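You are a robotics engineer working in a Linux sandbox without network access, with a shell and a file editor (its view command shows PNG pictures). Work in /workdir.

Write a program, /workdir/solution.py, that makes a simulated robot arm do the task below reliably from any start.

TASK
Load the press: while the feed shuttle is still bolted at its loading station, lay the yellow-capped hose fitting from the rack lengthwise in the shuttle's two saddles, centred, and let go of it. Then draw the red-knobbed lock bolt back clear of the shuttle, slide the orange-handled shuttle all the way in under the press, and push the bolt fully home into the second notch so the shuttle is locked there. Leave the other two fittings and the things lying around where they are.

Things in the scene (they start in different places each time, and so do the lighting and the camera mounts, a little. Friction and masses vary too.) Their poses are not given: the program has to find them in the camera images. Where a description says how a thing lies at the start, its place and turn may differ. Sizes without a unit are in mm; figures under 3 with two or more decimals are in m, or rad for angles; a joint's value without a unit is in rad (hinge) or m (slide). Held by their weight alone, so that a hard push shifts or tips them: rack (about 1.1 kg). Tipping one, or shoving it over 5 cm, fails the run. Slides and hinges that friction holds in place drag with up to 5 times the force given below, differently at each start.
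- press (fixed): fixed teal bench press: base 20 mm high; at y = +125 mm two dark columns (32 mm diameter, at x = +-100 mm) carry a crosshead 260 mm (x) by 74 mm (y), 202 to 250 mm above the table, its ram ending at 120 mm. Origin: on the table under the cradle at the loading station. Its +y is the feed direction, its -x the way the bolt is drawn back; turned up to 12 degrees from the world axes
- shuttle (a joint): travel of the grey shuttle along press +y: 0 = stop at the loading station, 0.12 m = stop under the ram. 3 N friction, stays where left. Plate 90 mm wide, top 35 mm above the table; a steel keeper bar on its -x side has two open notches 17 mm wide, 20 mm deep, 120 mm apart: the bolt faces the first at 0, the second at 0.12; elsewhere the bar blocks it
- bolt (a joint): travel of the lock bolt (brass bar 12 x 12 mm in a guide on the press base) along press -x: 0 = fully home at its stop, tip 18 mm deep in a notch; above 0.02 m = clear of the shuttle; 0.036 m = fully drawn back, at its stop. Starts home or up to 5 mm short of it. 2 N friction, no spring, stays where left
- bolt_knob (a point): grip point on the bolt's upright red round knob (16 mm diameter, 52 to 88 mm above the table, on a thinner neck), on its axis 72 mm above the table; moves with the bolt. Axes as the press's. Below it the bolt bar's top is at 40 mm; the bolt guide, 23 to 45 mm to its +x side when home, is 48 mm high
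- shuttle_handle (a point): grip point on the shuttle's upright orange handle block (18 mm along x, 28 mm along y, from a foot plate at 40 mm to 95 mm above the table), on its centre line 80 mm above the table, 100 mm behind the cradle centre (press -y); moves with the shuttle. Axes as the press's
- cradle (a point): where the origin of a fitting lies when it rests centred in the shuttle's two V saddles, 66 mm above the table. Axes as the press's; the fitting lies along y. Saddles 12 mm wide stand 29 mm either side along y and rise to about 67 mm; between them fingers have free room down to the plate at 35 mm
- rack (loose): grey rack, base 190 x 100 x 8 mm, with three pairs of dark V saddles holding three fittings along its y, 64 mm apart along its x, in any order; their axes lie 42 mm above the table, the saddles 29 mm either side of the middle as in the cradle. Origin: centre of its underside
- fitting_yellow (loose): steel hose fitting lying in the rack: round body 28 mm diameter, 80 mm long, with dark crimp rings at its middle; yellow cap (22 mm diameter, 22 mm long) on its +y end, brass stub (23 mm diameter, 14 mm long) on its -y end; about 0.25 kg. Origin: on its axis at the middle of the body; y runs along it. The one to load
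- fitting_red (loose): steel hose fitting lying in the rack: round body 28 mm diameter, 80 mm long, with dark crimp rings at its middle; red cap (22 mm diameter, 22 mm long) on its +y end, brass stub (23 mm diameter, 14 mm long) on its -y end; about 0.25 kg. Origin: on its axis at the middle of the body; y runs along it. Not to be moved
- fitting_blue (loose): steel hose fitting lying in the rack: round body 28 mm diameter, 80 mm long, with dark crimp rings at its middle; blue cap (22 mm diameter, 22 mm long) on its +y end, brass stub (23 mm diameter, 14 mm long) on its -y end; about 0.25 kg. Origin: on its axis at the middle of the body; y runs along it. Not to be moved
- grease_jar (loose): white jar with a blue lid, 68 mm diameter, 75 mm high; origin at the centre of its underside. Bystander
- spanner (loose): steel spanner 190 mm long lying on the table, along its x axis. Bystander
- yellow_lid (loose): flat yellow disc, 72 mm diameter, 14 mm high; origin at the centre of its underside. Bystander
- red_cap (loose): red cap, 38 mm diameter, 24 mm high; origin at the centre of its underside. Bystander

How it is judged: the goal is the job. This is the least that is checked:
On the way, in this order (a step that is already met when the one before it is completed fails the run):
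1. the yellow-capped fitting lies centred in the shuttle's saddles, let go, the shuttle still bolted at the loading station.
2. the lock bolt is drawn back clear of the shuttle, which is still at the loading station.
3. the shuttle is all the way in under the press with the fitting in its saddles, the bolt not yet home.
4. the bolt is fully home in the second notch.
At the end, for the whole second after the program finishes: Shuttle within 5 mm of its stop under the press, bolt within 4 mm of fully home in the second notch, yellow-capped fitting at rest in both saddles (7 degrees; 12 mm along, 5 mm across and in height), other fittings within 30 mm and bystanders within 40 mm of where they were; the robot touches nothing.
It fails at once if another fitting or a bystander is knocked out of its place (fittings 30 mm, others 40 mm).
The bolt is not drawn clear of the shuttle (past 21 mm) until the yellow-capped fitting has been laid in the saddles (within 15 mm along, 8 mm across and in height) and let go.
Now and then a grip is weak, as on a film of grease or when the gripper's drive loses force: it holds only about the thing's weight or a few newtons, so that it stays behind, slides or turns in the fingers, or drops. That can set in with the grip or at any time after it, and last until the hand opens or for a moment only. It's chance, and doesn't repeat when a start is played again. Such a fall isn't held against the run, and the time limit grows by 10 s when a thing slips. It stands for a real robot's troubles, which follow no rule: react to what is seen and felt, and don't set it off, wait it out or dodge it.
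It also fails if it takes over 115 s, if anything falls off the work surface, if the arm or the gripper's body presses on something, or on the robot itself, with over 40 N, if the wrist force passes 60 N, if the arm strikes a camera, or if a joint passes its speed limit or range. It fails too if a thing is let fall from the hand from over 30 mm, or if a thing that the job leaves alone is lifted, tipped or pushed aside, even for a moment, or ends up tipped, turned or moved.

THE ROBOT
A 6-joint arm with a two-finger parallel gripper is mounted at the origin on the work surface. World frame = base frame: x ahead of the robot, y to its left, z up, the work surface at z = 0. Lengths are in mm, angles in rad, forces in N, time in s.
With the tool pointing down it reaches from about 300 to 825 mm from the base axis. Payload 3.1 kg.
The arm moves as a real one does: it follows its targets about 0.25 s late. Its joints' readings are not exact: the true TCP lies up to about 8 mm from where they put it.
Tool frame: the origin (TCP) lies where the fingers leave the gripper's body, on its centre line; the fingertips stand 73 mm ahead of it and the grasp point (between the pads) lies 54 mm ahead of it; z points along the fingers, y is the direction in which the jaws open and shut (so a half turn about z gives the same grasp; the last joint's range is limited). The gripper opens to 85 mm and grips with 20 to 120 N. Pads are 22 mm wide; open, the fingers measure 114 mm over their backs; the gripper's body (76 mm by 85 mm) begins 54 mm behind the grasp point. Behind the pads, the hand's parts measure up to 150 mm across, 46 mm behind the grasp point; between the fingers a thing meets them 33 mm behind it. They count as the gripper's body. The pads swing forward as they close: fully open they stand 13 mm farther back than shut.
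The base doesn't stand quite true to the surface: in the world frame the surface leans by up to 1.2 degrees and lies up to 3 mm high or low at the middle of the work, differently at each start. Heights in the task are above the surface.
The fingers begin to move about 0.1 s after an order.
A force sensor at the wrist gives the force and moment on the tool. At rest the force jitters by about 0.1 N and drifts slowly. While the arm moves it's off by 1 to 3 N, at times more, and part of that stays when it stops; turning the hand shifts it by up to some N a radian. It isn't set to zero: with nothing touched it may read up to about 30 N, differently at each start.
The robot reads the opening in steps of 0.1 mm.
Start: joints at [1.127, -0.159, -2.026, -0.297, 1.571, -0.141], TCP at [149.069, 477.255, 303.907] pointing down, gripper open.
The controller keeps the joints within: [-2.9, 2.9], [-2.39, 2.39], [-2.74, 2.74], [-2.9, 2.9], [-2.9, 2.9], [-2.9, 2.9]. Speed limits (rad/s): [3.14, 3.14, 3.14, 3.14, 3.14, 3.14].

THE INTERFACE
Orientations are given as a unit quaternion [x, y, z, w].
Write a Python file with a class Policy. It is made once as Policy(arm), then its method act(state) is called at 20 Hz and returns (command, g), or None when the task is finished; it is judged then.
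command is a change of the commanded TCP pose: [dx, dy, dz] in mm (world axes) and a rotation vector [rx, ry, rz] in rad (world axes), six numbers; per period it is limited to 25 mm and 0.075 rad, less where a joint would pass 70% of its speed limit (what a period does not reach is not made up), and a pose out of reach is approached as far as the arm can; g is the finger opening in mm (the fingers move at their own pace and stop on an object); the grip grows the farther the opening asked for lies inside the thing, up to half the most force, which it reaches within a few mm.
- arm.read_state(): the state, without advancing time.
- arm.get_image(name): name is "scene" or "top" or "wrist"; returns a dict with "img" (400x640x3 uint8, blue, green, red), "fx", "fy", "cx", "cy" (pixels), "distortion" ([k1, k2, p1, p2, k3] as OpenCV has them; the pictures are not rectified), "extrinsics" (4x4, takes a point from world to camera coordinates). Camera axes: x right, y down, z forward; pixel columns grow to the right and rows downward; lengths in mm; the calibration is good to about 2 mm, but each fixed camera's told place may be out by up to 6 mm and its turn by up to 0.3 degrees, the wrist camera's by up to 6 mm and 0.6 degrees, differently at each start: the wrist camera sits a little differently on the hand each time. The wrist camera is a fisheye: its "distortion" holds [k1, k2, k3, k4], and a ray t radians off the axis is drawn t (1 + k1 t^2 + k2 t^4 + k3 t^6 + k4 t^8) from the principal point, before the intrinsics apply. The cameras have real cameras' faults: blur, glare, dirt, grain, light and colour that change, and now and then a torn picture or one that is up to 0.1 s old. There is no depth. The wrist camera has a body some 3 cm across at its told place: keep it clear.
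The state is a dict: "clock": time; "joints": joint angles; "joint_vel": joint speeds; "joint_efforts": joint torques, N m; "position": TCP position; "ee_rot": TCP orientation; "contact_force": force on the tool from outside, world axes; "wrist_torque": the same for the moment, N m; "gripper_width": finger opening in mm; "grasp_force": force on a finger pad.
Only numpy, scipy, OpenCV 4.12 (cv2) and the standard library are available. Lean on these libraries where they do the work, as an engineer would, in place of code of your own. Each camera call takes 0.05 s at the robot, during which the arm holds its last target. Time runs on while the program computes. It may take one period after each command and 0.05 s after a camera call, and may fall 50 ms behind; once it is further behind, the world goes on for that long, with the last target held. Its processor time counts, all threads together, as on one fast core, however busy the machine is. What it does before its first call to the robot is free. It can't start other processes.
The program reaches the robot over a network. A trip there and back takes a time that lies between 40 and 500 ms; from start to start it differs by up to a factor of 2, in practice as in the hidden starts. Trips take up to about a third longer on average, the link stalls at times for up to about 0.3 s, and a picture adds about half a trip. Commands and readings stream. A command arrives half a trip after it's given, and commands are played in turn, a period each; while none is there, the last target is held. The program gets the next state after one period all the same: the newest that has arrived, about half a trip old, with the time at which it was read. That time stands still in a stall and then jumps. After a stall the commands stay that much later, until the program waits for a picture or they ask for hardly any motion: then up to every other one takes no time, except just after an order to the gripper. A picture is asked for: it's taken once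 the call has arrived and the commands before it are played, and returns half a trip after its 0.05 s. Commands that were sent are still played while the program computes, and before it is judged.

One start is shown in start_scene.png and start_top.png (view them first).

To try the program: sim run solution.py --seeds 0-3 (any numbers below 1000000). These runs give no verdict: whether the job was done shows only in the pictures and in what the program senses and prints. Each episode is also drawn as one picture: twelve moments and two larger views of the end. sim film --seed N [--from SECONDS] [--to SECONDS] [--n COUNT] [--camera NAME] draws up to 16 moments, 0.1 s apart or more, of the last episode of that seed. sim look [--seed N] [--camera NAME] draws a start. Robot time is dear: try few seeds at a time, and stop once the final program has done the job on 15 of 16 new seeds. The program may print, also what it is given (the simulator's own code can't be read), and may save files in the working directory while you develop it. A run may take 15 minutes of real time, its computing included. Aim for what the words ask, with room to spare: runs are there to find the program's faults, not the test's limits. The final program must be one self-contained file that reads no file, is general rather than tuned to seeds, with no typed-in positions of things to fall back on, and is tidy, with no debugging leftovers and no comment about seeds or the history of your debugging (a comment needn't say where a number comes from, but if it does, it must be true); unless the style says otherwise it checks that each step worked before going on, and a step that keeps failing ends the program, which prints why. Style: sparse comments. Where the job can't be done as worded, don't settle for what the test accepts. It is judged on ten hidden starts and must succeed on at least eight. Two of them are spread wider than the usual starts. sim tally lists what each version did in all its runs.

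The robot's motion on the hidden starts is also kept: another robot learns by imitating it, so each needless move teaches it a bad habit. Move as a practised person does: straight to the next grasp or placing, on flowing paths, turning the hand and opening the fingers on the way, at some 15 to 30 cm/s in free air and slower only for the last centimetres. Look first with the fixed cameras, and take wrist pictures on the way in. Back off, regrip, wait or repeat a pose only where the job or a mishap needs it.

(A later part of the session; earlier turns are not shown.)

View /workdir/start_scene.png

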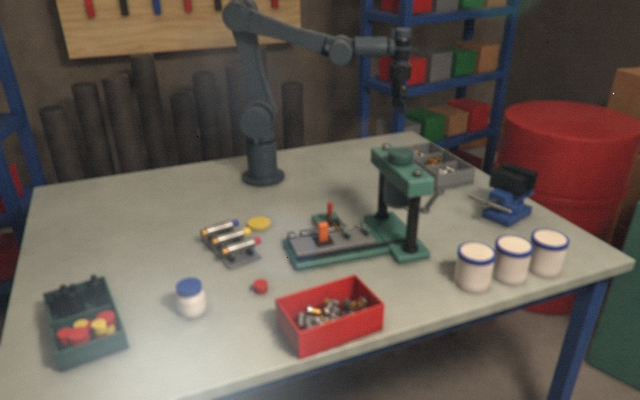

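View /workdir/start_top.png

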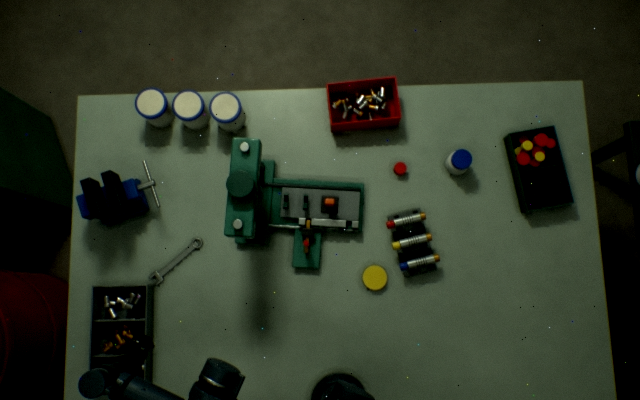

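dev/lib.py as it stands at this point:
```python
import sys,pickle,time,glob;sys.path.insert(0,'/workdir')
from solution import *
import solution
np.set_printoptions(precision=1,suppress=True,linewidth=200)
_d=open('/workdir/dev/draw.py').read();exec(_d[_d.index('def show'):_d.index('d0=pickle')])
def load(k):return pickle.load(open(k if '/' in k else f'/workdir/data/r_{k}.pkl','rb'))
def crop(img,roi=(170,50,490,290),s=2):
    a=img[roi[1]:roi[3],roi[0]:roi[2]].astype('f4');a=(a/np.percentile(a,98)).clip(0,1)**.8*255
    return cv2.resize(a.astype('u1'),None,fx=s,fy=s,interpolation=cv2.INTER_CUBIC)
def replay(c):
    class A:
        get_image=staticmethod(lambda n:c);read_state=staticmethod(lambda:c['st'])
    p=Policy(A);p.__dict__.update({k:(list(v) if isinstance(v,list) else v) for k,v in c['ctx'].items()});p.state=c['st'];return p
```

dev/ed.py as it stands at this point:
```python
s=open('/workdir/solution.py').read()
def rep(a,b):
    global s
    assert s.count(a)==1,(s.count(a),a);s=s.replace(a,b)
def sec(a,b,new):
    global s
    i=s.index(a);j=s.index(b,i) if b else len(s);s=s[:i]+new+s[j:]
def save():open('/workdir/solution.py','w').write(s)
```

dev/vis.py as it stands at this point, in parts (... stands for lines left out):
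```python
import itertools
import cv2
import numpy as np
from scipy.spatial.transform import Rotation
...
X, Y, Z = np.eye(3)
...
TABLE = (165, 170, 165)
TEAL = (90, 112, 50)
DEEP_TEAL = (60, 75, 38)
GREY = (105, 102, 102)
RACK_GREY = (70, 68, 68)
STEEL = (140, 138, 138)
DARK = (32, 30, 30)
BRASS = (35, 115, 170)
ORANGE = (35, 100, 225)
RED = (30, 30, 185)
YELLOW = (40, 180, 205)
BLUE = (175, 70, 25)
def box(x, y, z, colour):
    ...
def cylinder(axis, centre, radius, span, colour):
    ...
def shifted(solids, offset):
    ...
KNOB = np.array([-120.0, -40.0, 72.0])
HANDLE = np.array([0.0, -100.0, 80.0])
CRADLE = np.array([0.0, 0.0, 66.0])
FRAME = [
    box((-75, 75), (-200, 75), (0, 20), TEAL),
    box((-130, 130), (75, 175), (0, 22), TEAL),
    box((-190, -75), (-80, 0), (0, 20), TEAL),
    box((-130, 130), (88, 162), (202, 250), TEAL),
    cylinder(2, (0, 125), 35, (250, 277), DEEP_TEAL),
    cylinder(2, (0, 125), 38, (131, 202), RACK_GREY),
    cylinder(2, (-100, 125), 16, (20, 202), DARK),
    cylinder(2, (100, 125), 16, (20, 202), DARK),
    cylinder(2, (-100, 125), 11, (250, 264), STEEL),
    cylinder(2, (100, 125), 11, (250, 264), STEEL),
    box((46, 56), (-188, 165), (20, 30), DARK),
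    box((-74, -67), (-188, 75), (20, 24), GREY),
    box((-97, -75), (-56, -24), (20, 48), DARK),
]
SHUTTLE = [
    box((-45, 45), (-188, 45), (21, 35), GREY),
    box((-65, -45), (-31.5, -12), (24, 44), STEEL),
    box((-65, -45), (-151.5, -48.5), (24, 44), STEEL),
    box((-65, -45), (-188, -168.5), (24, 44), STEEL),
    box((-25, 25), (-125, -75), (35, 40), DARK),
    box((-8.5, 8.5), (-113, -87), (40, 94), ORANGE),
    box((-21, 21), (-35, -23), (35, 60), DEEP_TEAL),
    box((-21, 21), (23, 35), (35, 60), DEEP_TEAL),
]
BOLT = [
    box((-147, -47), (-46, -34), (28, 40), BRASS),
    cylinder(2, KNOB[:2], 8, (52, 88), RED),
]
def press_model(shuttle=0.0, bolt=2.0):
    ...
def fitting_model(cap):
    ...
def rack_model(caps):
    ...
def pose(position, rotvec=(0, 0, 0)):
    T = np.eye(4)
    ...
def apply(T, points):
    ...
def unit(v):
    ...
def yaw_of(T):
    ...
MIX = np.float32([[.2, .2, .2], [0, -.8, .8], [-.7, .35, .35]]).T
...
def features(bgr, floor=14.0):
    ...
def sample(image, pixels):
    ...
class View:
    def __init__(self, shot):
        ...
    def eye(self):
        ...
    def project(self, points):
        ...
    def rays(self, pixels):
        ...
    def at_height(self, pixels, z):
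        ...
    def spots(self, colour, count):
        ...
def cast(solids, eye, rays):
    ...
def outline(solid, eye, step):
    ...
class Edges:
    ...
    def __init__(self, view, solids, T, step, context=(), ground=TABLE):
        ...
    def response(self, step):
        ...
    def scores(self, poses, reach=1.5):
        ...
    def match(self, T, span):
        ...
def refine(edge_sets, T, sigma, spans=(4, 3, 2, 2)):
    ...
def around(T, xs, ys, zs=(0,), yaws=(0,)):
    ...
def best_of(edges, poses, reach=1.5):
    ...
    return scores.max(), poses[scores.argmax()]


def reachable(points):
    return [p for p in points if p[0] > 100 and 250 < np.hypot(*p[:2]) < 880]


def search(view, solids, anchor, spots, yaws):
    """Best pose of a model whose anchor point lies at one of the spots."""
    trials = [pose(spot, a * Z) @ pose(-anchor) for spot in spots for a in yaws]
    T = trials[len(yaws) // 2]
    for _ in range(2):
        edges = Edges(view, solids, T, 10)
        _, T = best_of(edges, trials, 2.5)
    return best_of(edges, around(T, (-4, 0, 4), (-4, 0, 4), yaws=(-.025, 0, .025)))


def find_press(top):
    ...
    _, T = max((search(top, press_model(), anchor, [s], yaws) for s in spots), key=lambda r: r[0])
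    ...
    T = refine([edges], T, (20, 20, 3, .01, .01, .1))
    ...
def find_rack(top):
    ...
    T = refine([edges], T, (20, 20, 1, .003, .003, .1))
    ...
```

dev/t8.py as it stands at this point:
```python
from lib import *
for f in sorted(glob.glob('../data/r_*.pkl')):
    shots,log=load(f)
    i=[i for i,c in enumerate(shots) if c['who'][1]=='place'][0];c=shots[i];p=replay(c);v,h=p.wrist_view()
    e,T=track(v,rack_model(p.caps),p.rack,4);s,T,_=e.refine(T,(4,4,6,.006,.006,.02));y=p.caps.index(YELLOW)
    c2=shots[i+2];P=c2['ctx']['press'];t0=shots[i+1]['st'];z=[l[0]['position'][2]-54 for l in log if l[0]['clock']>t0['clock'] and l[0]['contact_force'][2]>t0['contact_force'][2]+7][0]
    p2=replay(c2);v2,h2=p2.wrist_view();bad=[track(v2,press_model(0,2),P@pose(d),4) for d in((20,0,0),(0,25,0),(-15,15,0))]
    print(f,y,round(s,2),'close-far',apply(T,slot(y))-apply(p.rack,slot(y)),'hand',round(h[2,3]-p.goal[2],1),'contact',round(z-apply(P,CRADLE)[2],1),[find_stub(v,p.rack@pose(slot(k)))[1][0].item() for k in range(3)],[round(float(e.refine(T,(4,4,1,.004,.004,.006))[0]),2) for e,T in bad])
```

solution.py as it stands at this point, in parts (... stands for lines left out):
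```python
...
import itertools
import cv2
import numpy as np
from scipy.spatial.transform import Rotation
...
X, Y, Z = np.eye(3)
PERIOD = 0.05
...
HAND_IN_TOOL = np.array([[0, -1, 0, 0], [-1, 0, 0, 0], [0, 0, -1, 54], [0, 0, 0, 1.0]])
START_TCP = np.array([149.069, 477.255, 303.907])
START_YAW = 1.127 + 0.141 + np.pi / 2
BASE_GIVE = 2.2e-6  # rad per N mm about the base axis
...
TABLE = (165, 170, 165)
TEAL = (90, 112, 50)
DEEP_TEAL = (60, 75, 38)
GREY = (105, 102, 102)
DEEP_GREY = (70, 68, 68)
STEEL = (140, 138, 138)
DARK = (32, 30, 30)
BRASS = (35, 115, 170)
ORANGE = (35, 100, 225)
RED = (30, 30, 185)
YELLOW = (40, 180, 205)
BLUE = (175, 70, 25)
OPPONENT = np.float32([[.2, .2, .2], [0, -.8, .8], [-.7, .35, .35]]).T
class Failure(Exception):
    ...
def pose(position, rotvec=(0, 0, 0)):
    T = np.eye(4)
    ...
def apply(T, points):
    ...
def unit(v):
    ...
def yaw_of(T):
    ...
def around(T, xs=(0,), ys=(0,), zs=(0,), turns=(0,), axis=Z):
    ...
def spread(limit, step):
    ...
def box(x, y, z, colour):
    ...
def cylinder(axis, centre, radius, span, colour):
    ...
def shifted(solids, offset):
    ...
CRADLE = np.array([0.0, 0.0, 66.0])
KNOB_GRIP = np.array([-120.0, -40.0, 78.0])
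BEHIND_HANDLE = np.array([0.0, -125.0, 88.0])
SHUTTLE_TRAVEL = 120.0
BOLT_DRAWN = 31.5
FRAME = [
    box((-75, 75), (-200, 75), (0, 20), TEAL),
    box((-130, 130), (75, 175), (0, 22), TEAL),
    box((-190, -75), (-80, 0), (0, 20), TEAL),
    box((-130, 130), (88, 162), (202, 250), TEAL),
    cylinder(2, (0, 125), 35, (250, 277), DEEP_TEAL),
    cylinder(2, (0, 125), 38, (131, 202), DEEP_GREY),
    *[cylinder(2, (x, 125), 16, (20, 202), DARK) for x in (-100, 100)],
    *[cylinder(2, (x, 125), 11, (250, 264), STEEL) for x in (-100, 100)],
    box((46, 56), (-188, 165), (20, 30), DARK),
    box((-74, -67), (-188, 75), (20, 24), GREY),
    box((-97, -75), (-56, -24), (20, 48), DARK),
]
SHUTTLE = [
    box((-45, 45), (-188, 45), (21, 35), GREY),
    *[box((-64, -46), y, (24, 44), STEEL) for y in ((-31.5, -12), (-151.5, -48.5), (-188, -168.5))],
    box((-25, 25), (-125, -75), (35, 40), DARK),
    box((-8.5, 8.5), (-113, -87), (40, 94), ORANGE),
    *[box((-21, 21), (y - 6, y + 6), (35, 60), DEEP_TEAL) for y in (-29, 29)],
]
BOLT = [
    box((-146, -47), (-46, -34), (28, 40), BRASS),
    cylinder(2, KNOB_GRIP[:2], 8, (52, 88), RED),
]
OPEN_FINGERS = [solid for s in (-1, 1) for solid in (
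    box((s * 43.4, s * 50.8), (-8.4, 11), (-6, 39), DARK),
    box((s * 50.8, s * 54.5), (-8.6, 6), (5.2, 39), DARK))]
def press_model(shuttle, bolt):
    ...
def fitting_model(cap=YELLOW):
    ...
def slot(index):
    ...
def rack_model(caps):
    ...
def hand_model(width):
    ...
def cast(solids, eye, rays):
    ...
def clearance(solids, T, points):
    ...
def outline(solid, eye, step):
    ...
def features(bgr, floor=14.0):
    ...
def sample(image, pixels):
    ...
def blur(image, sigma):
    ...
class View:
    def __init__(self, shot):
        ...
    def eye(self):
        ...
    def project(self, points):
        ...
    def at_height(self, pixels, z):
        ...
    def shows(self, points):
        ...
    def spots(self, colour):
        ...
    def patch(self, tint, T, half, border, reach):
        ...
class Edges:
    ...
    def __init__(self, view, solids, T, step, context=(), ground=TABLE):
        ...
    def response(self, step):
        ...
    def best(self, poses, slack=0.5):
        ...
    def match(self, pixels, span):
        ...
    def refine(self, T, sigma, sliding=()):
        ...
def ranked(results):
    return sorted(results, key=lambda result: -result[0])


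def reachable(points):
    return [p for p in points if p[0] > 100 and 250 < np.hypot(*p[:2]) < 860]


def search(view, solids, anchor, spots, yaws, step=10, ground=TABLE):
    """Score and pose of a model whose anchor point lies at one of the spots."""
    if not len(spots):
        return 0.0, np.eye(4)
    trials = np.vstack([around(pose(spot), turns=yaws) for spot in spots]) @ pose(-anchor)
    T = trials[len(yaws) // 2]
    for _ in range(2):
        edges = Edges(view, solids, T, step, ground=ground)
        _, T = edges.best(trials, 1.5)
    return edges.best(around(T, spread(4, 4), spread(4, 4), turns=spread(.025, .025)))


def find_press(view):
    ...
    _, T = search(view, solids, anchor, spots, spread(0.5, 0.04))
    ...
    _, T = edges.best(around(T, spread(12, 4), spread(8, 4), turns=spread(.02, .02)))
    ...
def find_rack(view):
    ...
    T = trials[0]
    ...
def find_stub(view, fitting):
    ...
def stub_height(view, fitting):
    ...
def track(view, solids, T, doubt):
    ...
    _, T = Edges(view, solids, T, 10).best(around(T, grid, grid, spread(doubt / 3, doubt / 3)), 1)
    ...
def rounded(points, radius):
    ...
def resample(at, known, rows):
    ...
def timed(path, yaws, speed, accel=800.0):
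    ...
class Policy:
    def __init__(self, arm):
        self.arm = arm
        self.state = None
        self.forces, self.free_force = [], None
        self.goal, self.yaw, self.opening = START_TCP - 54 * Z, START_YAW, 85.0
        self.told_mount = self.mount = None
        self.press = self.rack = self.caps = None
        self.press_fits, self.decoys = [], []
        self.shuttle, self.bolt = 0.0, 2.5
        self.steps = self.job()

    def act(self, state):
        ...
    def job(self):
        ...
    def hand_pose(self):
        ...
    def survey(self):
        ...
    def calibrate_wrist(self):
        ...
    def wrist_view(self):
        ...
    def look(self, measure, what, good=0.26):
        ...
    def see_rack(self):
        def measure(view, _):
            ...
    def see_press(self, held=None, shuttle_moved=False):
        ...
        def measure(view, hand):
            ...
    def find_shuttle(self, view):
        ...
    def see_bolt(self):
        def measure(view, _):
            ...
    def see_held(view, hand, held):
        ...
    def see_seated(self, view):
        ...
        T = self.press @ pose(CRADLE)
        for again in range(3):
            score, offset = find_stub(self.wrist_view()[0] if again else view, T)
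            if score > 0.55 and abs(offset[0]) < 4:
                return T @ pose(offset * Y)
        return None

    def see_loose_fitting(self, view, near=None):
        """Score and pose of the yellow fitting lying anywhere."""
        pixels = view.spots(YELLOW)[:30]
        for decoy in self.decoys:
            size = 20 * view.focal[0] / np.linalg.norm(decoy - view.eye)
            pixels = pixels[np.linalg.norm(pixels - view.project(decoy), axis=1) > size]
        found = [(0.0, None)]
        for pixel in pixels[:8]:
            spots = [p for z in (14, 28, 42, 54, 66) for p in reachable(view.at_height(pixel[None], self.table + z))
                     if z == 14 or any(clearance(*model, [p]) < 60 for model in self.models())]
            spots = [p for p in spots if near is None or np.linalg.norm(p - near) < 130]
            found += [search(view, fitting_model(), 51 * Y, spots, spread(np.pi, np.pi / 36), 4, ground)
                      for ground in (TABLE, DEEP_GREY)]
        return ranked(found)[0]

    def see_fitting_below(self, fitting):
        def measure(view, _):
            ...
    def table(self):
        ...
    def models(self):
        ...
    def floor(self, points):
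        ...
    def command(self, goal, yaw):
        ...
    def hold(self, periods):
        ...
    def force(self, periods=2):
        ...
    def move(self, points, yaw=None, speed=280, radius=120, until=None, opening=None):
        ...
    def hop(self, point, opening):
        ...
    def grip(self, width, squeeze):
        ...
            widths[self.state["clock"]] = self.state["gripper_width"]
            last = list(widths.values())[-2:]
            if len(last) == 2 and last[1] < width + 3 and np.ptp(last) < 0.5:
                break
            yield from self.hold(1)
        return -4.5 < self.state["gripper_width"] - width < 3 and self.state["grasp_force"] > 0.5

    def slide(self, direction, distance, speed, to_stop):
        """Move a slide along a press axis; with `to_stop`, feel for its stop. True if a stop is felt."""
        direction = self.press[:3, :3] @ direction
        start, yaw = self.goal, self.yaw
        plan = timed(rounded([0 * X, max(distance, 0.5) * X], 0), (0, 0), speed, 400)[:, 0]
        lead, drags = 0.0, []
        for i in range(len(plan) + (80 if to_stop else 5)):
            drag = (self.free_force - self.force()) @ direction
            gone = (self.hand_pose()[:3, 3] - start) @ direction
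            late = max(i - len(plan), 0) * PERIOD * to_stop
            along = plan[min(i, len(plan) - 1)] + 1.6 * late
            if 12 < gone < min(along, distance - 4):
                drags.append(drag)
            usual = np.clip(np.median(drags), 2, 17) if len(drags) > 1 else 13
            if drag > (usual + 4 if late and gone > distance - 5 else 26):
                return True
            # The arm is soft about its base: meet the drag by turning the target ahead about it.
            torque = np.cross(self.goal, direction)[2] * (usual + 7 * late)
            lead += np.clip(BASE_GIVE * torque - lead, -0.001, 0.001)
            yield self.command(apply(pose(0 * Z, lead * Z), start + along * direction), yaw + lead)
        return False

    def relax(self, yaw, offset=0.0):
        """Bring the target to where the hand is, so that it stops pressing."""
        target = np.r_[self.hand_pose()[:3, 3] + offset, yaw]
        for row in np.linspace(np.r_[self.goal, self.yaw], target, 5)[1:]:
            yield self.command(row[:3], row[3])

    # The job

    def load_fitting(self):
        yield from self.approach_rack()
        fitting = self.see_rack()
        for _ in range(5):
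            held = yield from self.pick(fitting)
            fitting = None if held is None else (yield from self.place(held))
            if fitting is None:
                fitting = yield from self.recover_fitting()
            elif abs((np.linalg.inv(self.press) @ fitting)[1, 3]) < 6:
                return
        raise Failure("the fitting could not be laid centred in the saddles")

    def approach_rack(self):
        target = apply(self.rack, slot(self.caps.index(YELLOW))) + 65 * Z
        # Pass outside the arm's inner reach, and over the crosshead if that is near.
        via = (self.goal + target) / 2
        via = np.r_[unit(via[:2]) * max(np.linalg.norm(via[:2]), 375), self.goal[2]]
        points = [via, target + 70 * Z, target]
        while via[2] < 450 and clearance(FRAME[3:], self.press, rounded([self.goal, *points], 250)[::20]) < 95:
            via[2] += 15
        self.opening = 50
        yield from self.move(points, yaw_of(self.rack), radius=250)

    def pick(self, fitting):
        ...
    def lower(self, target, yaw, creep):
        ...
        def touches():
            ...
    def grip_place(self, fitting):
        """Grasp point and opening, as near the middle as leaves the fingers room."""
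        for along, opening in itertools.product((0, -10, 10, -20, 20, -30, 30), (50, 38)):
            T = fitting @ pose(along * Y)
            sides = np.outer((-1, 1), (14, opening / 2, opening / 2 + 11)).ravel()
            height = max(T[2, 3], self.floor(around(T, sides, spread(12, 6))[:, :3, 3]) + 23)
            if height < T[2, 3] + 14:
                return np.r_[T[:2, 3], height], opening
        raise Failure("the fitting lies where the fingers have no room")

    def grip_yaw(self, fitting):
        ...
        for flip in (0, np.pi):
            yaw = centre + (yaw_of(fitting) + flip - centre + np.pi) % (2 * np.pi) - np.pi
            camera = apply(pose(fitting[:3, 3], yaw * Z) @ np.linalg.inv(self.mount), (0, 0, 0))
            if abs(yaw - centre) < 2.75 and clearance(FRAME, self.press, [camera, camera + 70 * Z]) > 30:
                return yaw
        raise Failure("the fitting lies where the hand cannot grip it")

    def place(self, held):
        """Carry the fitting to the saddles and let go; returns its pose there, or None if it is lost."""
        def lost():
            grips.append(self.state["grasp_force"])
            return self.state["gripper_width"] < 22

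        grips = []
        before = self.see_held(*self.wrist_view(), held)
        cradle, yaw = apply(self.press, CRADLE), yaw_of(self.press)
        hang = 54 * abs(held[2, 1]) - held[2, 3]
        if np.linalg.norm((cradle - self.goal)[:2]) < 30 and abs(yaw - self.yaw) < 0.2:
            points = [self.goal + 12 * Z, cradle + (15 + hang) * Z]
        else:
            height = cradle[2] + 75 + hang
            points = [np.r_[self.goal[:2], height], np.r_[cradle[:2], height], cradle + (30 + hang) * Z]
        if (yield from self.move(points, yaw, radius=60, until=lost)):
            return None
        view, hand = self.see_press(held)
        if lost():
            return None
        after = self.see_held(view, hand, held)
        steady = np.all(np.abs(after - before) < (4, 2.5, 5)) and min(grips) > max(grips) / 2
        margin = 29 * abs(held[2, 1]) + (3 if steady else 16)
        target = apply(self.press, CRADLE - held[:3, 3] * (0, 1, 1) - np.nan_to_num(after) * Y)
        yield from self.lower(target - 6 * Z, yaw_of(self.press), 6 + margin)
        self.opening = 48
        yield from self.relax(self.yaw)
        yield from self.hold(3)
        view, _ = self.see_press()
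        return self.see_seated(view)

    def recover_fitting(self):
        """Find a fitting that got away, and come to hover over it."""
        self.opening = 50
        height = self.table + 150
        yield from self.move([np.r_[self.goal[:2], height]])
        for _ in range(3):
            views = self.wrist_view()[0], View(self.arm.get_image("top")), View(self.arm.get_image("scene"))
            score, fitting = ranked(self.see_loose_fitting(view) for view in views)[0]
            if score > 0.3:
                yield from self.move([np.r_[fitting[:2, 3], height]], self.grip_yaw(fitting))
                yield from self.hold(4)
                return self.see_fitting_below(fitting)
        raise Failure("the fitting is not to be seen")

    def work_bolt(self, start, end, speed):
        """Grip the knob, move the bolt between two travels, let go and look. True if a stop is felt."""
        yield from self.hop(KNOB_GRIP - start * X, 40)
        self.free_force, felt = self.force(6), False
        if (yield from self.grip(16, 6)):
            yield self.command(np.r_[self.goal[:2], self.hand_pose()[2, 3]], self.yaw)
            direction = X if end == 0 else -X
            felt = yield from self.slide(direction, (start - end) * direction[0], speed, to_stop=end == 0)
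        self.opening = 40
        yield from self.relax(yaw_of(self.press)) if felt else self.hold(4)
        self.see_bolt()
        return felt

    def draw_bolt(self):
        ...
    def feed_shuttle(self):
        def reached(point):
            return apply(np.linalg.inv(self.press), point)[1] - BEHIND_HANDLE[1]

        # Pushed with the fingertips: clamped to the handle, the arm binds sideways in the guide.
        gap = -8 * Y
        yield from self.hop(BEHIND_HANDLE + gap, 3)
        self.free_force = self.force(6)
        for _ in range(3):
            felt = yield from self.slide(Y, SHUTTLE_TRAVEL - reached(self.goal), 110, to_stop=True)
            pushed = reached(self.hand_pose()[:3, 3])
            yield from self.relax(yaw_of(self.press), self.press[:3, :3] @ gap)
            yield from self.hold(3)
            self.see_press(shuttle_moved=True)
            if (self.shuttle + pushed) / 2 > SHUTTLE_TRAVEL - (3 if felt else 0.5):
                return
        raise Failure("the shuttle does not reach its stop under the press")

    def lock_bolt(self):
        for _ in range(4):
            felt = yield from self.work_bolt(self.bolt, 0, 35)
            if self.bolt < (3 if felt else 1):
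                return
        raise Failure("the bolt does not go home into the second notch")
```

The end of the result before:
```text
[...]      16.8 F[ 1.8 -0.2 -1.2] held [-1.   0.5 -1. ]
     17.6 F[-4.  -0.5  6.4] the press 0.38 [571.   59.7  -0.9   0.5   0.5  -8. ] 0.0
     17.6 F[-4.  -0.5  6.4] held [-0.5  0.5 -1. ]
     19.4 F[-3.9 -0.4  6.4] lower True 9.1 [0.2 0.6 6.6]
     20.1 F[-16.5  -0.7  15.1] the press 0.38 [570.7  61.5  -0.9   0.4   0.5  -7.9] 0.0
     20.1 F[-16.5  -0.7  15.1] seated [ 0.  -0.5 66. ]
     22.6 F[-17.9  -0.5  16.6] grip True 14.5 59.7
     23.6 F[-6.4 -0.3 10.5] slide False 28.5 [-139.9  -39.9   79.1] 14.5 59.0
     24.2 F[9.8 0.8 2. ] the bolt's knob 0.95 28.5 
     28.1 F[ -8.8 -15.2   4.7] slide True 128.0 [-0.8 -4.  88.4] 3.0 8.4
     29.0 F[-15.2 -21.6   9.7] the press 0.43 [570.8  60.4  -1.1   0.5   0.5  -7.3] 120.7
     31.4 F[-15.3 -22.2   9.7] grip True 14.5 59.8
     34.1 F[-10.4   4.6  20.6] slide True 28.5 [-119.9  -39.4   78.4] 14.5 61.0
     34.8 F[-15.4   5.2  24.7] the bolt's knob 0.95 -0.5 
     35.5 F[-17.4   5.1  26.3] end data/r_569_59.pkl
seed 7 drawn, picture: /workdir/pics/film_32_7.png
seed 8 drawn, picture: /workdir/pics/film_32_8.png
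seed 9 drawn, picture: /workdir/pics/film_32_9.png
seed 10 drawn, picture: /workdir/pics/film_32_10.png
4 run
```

```bash
cd /workdir/dev; cat > t10.py <<'E'
from lib import *
ims=[]
for k in sys.argv[1:]:
    shots,log=load(k);i=[i for i,c in enumerate(shots) if 'recover_fitting' in c['who']][0]
    ims+=[crop(c['img']) for c in (shots[i:i+6]+shots[-1:]*3)[:6]]
cv2.imwrite('../pics/b.png',grid(ims,3))
shots,log=load('632_42')
for st,c,y,g in [l for l in log if 16.3<l[0]['clock']<18.1][::2]:print(f"{st['clock']:.2f}",st['position'],st['contact_force'],round(st['gripper_width'],1),round(st['grasp_force'],1))
E
python3 t10.py 622_185 680_99
```

View /workdir/pics/b.png

```text
16.58 [ 539.1 -370.2   88.4] [-2.9 -3.3  6.1] 26.4 59.1
16.68 [ 539.1 -370.2   88.4] [-2.8 -3.3  6. ] 26.4 59.1
16.77 [ 539.1 -370.2   88.4] [-2.9 -3.3  5.9] 26.4 59.1
16.88 [ 539.1 -370.3   88.4] [-2.8 -3.4  6. ] 26.4 59.1
16.98 [ 539.1 -370.2   88.4] [-2.8 -3.4  6.1] 26.4 59.1
17.07 [ 539.  -370.    88.5] [ 3.6 -6.9  0. ] 26.4 58.8
17.18 [ 538.3 -367.5   91.4] [ 0.9 -4.7 -0.8] 29.9 0.0
17.26 [ 537.8 -367.8  103. ] [ 1.3 -5.8  0.3] 33.9 0.0
17.38 [ 537.4 -367.   124.7] [ 0.4 -5.7  0.5] 33.9 0.0
17.48 [ 537.5 -366.2  144.9] [ 0.  -6.5 -1.4] 33.9 0.0
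17.57 [ 537.8 -361.7  160.5] [ 0.7 -5.3 -0.4] 33.9 0.0
17.68 [ 540.2 -354.   176. ] [ 1.7 -6.5  0.6] 33.9 0.0
17.77 [ 545.  -337.2  186.3] [ 1.5 -4.  -0.4] 33.9 0.0
17.88 [ 552.  -310.7  190.5] [ 0.9 -4.7 -1. ] 23.1 0.0
17.98 [ 558.  -286.8  192.1] [ 3.2 -5.5 -0.2] 18.0 0.0
18.05 [ 562.8 -266.1  192.4] [ 2.9 -5.6  0.9] 18.0 0.0
```

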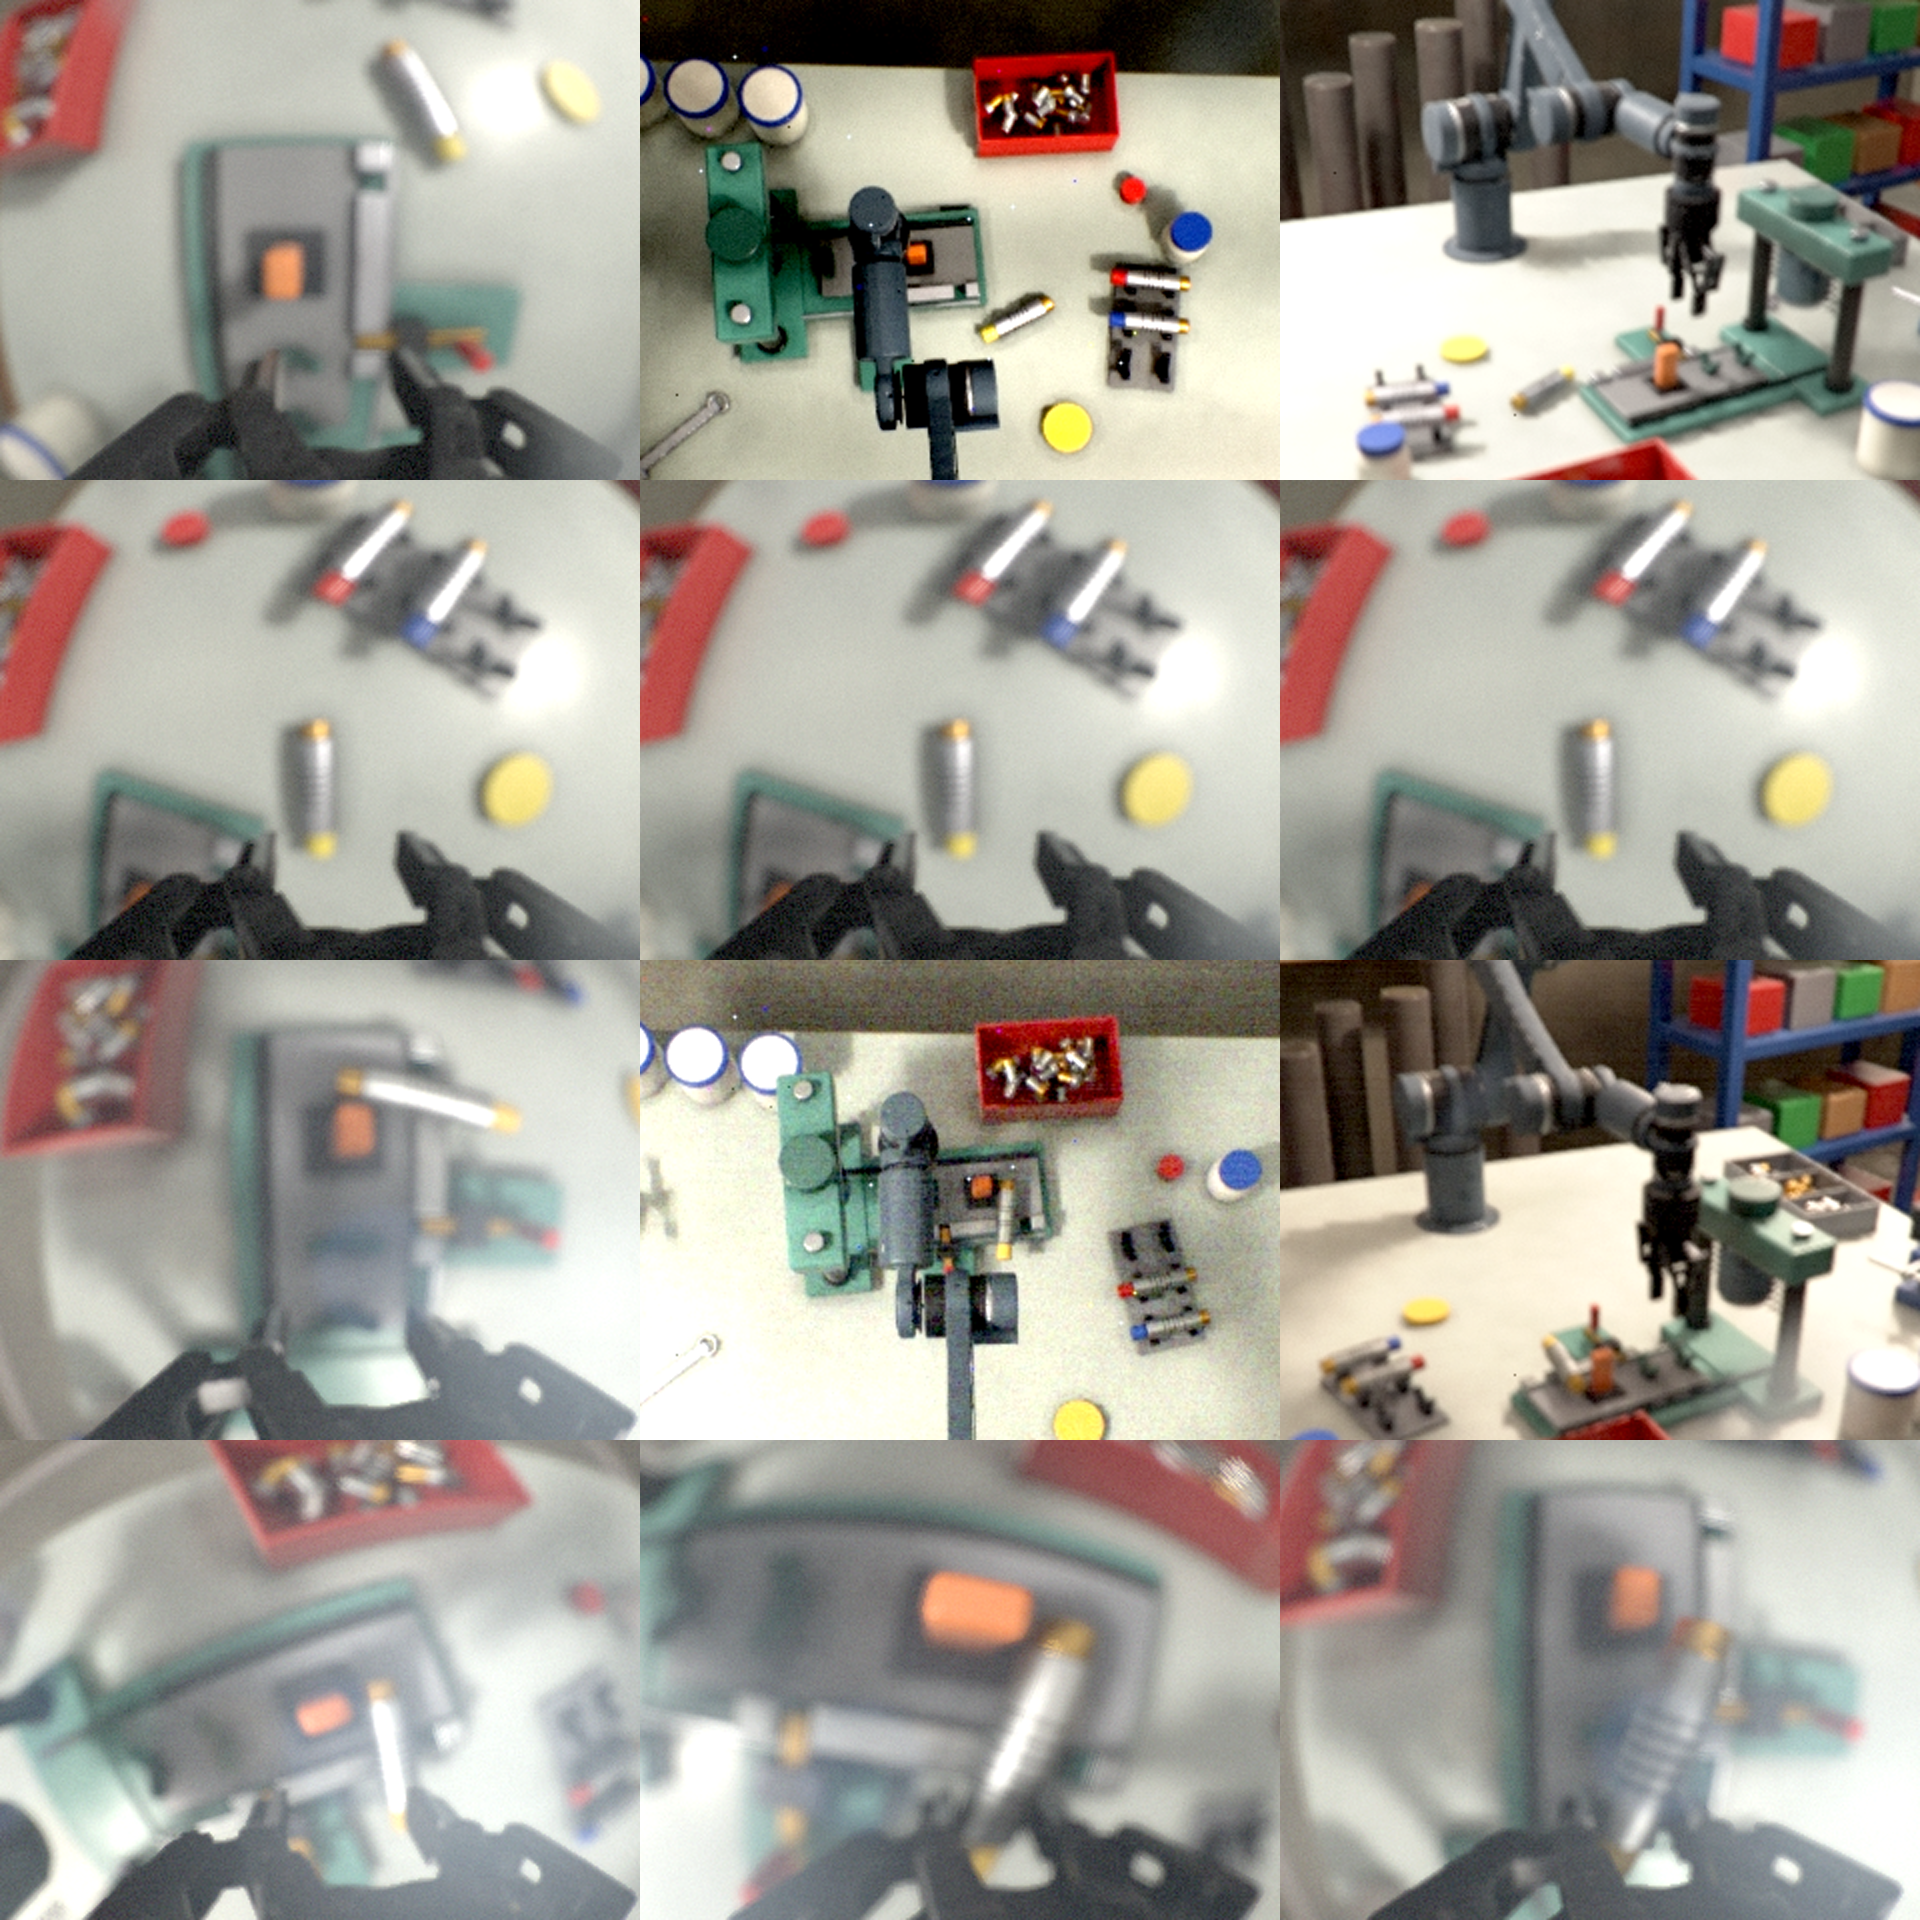

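```bash
cd /workdir/dev; python3 - <<'E'
from ed import *
sec('    def see_loose_fitting','    # Moving','''    def see_loose_fitting(self, view):
        """Score and pose of the yellow fitting lying anywhere, found by its cap and its stub."""
        pixels = view.spots(np.mean([YELLOW, BRASS], 0))[:24]
        pixels = [p for p in pixels if reachable(view.at_height(p[None], self.table + 35))]
        decoys = np.reshape(self.decoys, (-1, 3))
        sizes = 18 * view.focal[0] / np.linalg.norm(decoys - view.eye, axis=1)
        old = [int((np.linalg.norm(view.project(decoys) - p, axis=1) < sizes).any()) for p in pixels]
        found = [(0.0, None)]
        for i, j in itertools.combinations(range(len(pixels)), 2):
            T = None if old[i] and old[j] else self.rest_pose(view, np.array([pixels[i], pixels[j]]))
            if T is None:
                continue
            for trial, ground in itertools.product(around(T, turns=(0, np.pi)), (TABLE, DEEP_GREY)):
                edges = Edges(view, fitting_model(), trial, 3, ground=ground)
                score, _ = edges.best(around(trial, spread(2, 2), spread(2, 2)))
                found.append((score - 0.1 * (old[i] + old[j]), trial @ pose(-2 * Y)))
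        return ranked(found)[0]

    def rest_pose(self, view, pixels):
        """Pose of a fitting at rest with its ends at these two pixels; None if they do not suit one."""
        def ends_at(heights):
            return np.vstack([view.at_height(p[None], z) for p, z in zip(pixels, heights)])

        def between(ends):
            axis = ends[1] - ends[0]
            turn = Rotation.from_euler("ZX", [np.arctan2(-axis[0], axis[1]), np.arcsin(unit(axis)[2])])
            return pose(ends.mean(0), turn.as_rotvec()), abs(np.linalg.norm(axis) - 98)

        for seat in (self.press @ pose(CRADLE), self.rack @ pose(slot(self.caps.index(YELLOW)))):
            ends = ends_at([seat[2, 3]] * 2)
            local = apply(np.linalg.inv(seat), ends)
            if np.abs(local[:, 0]).max() < (7 if view.fisheye else 18) and abs(local[:, 1].mean()) < 32:
                T, misfit = between(ends)
                return T if misfit < 12 else None
        heights, along = np.full(2, self.table + 35), spread(50, 10)
        slopes = np.array(sorted(spread(0.6, 0.02), key=abs))
        for _ in range(3):
            T, misfit = between(ends_at(heights))
            if misfit > 40:
                return None
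            under = self.floor(around(T, spread(6, 6), along)[:, :3, 3]).reshape(3, -1).max(0)
            middles = (under + 14 - np.outer(slopes, along)).max(1)
            heights = middles.min() + slopes[middles.argmin()] * np.array([-49, 49])
        T, misfit = between(ends_at(heights))
        return T if misfit < 12 else None

    @property
    def table(self):
        return (self.press[2, 3] + self.rack[2, 3]) / 2

    def floor(self, points):
        """Height of the table, or of the rack or the press bed, under each point."""
        tops = np.full(len(points), self.table)
        bed = [solid for solid in press_model(self.shuttle, self.bolt) if solid[0][0, 2] < 100]
        rack = rack_model([None if cap == YELLOW else cap for cap in self.caps])
        for solids, T in ((bed, self.press), (rack, self.rack)):
            p = apply(np.linalg.inv(T), points)[:, :2]
            for (low, high), _, _ in solids:
                inside = ((p > low[:2]) & (p < high[:2])).all(1)
                tops[inside] = np.maximum(tops[inside], T[2, 3] + high[2])
        return tops

''')
rep('[:, :3, 3]) + 23)','[:, :3, 3]).max() + 23)')
sec('    def load_fitting','    def approach_rack','''    def load_fitting(self):
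        yield from self.approach_rack()
        fitting, strayed = self.see_rack(), False
        for _ in range(5):
            held = yield from self.pick(fitting)
            fitting = None if held is None else (yield from self.place(held, strayed))
            strayed = fitting is None
            if strayed:
                fitting = yield from self.recover_fitting()
            seated = np.linalg.inv(self.press @ pose(CRADLE)) @ fitting
            if np.all(np.abs(seated[:3, 3]) < (3, 6, 2)) and abs(seated[1, 1]) > 0.998:
                return
        raise Failure("the fitting could not be laid centred in the saddles")

''')
rep('def place(self, held)','def place(self, held, strayed)')
rep('''["gripper_width"] < 22
''','''["gripper_width"] < 22 or (len(grips) > 8 and max(grips[-8:]) < 0.05)
''')
rep('''        margin = 29 * abs(held[2, 1]) + (3 if steady else 16)
''','''        margin = 28 if np.isnan(after[0]) else 3 if steady and not strayed else 15
        margin += 29 * abs(held[2, 1])
''')
sec('    def recover_fitting','    def work_bolt','''    def recover_fitting(self):
        """Find a fitting that got away, and come to hover over it."""
        self.opening = 50
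        height = self.table + 150
        yield from self.move([np.r_[self.goal[:2], height]])
        for _ in range(5):
            yield from self.hold(4)
            score, fitting = self.see_loose_fitting(self.wrist_view()[0])
            if score > 0.25 and np.linalg.norm(fitting[:2, 3] - self.goal[:2]) < 25:
                if abs(self.grip_yaw(fitting) - self.yaw) < 0.3:
                    return fitting
            if score < 0.4:
                others = [self.see_loose_fitting(View(self.arm.get_image(name))) for name in ("top", "scene")]
                score, fitting = ranked([(score + 0.08, fitting), *others])[0]
            if score > 0.3:
                yield from self.move([np.r_[fitting[:2, 3], height]], self.grip_yaw(fitting))
            else:
                midway = (self.press[:3, 3] + self.rack[:3, 3]) / 2
                yield from self.move([midway + 220 * Z], yaw_of(self.press))
        raise Failure("the fitting got away and is not to be seen")

''')
rep('''        start, yaw = self.goal, self.yaw
''','''        start, yaw = self.goal, self.yaw
        widest = self.state["gripper_width"] + 3
''')
rep('lead, drags = 0.0, []','lead = 0.0')
rep('def slide(self, direction, distance, speed, to_stop)','def slide(self, direction, distance, speed, drags, to_stop)')
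rep('if 12 < gone < min(along, distance - 4):','if 2 < gone < min(along, distance - 4) and drag > 1.5:')
rep('''            # The arm is soft''','''            if self.state["gripper_width"] > max(widest, 16):
                return False
            # The arm is soft''')
rep('''            direction = X if end == 0 else -X
            felt = yield from self.slide(direction, (start - end) * direction[0], speed, to_stop=end == 0)''','''            sense = 1 if end == 0 else -1
            felt = yield from self.slide(sense * X, sense * (start - end), speed, self.bolt_drags, end == 0)''')
rep('110, to_stop=True','110, drags, to_stop=True');rep('gap = -8 * Y','gap, drags = -8 * Y, []')
rep('self.forces, self.free_force = [], None','self.forces, self.bolt_drags, self.free_force = [], [], None')
rep('(3 if felt else 1):','(3 if felt else 1.6):')
rep('def search(view, solids, anchor, spots, yaws, step=10, ground=TABLE)','def search(view, solids, anchor, spots, yaws)');rep('T, step, ground=ground)','T, 10)')
save()
E
cat > t11.py <<'E'
from lib import *
for f in sorted(glob.glob('../data/r_*.pkl')):
    shots,log=load(f);q=replay(shots[0]);q.survey()
    for c in shots:
        if 'recover_fitting' not in c['who']:continue
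        p=replay(c);p.decoys=q.decoys;t=time.process_time();s,T=p.see_loose_fitting(p.wrist_view()[0] if c['name']=='wrist' else View(c))
        print(f[8:],c['name'],round(s,2),None if T is None else np.r_[T[:3,3],np.degrees([yaw_of(T),T[2,1]])],round(time.process_time()-t,2))
E
OMP_NUM_THREADS=1 python3 t11.py
```

```text
r_569_59.pkl wrist 0.54 [570.7  57.7  65.4  -7.9   0. ] 0.1
r_569_59.pkl top 0.52 [571.3  57.   65.4  -5.3   0. ] 0.15
r_569_59.pkl scene 0.34 [565.4  64.7  65.4 169.   -0. ] 0.06
r_569_59.pkl wrist 0.52 [571.3  58.2  65.4  -8.2   0. ] 0.1
r_622_185.pkl wrist 0.5 [547.9 -63.5  14.7  27.4  -0. ] 0.07
r_622_185.pkl top 0.65 [553.  -68.7  14.7  27.9   0. ] 0.11
r_622_185.pkl scene 0.59 [562.2 -68.   14.7  29.5   0. ] 0.06
r_622_185.pkl wrist 0.56 [544.8 -60.4  14.7  28.9  -0. ] 0.06
r_632_42.pkl wrist 0.45 [ 542.1 -361.2   33.4    4.     0. ] 0.05
r_632_42.pkl top 0.41 [605.8 -34.   81.5  53.  -30.1] 0.11
r_632_42.pkl scene 0.44 [ 521.1 -369.1   33.4    1.4    0. ] 0.09
r_632_42.pkl wrist 0.4 [ 539.  -366.3   33.4    3.4    0. ] 0.04
r_632_42.pkl wrist 0.35 [ 539.5 -369.2   33.4    3.2    0. ] 0.08
r_632_42.pkl top 0.59 [ 540.1 -375.7   33.4    3.2    0. ] 0.14
r_632_42.pkl scene 0.46 [ 536.  -367.8   43.4    4.1   -0. ] 0.11
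r_632_42.pkl wrist 0.4 [ 538.8 -362.1   33.4    2.3    0. ] 0.04
r_680_99.pkl wrist 0.17 [ 654.6    9.4   57.  -144.8   -3.1] 0.11
r_680_99.pkl top 0.63 [649.1 -35.6  58.   88.8   1.1] 0.18
r_680_99.pkl scene 0.0 None 0.1
r_680_99.pkl wrist 0.29 [572.3   5.5  36.3 -19.4  29.7] 0.09
```

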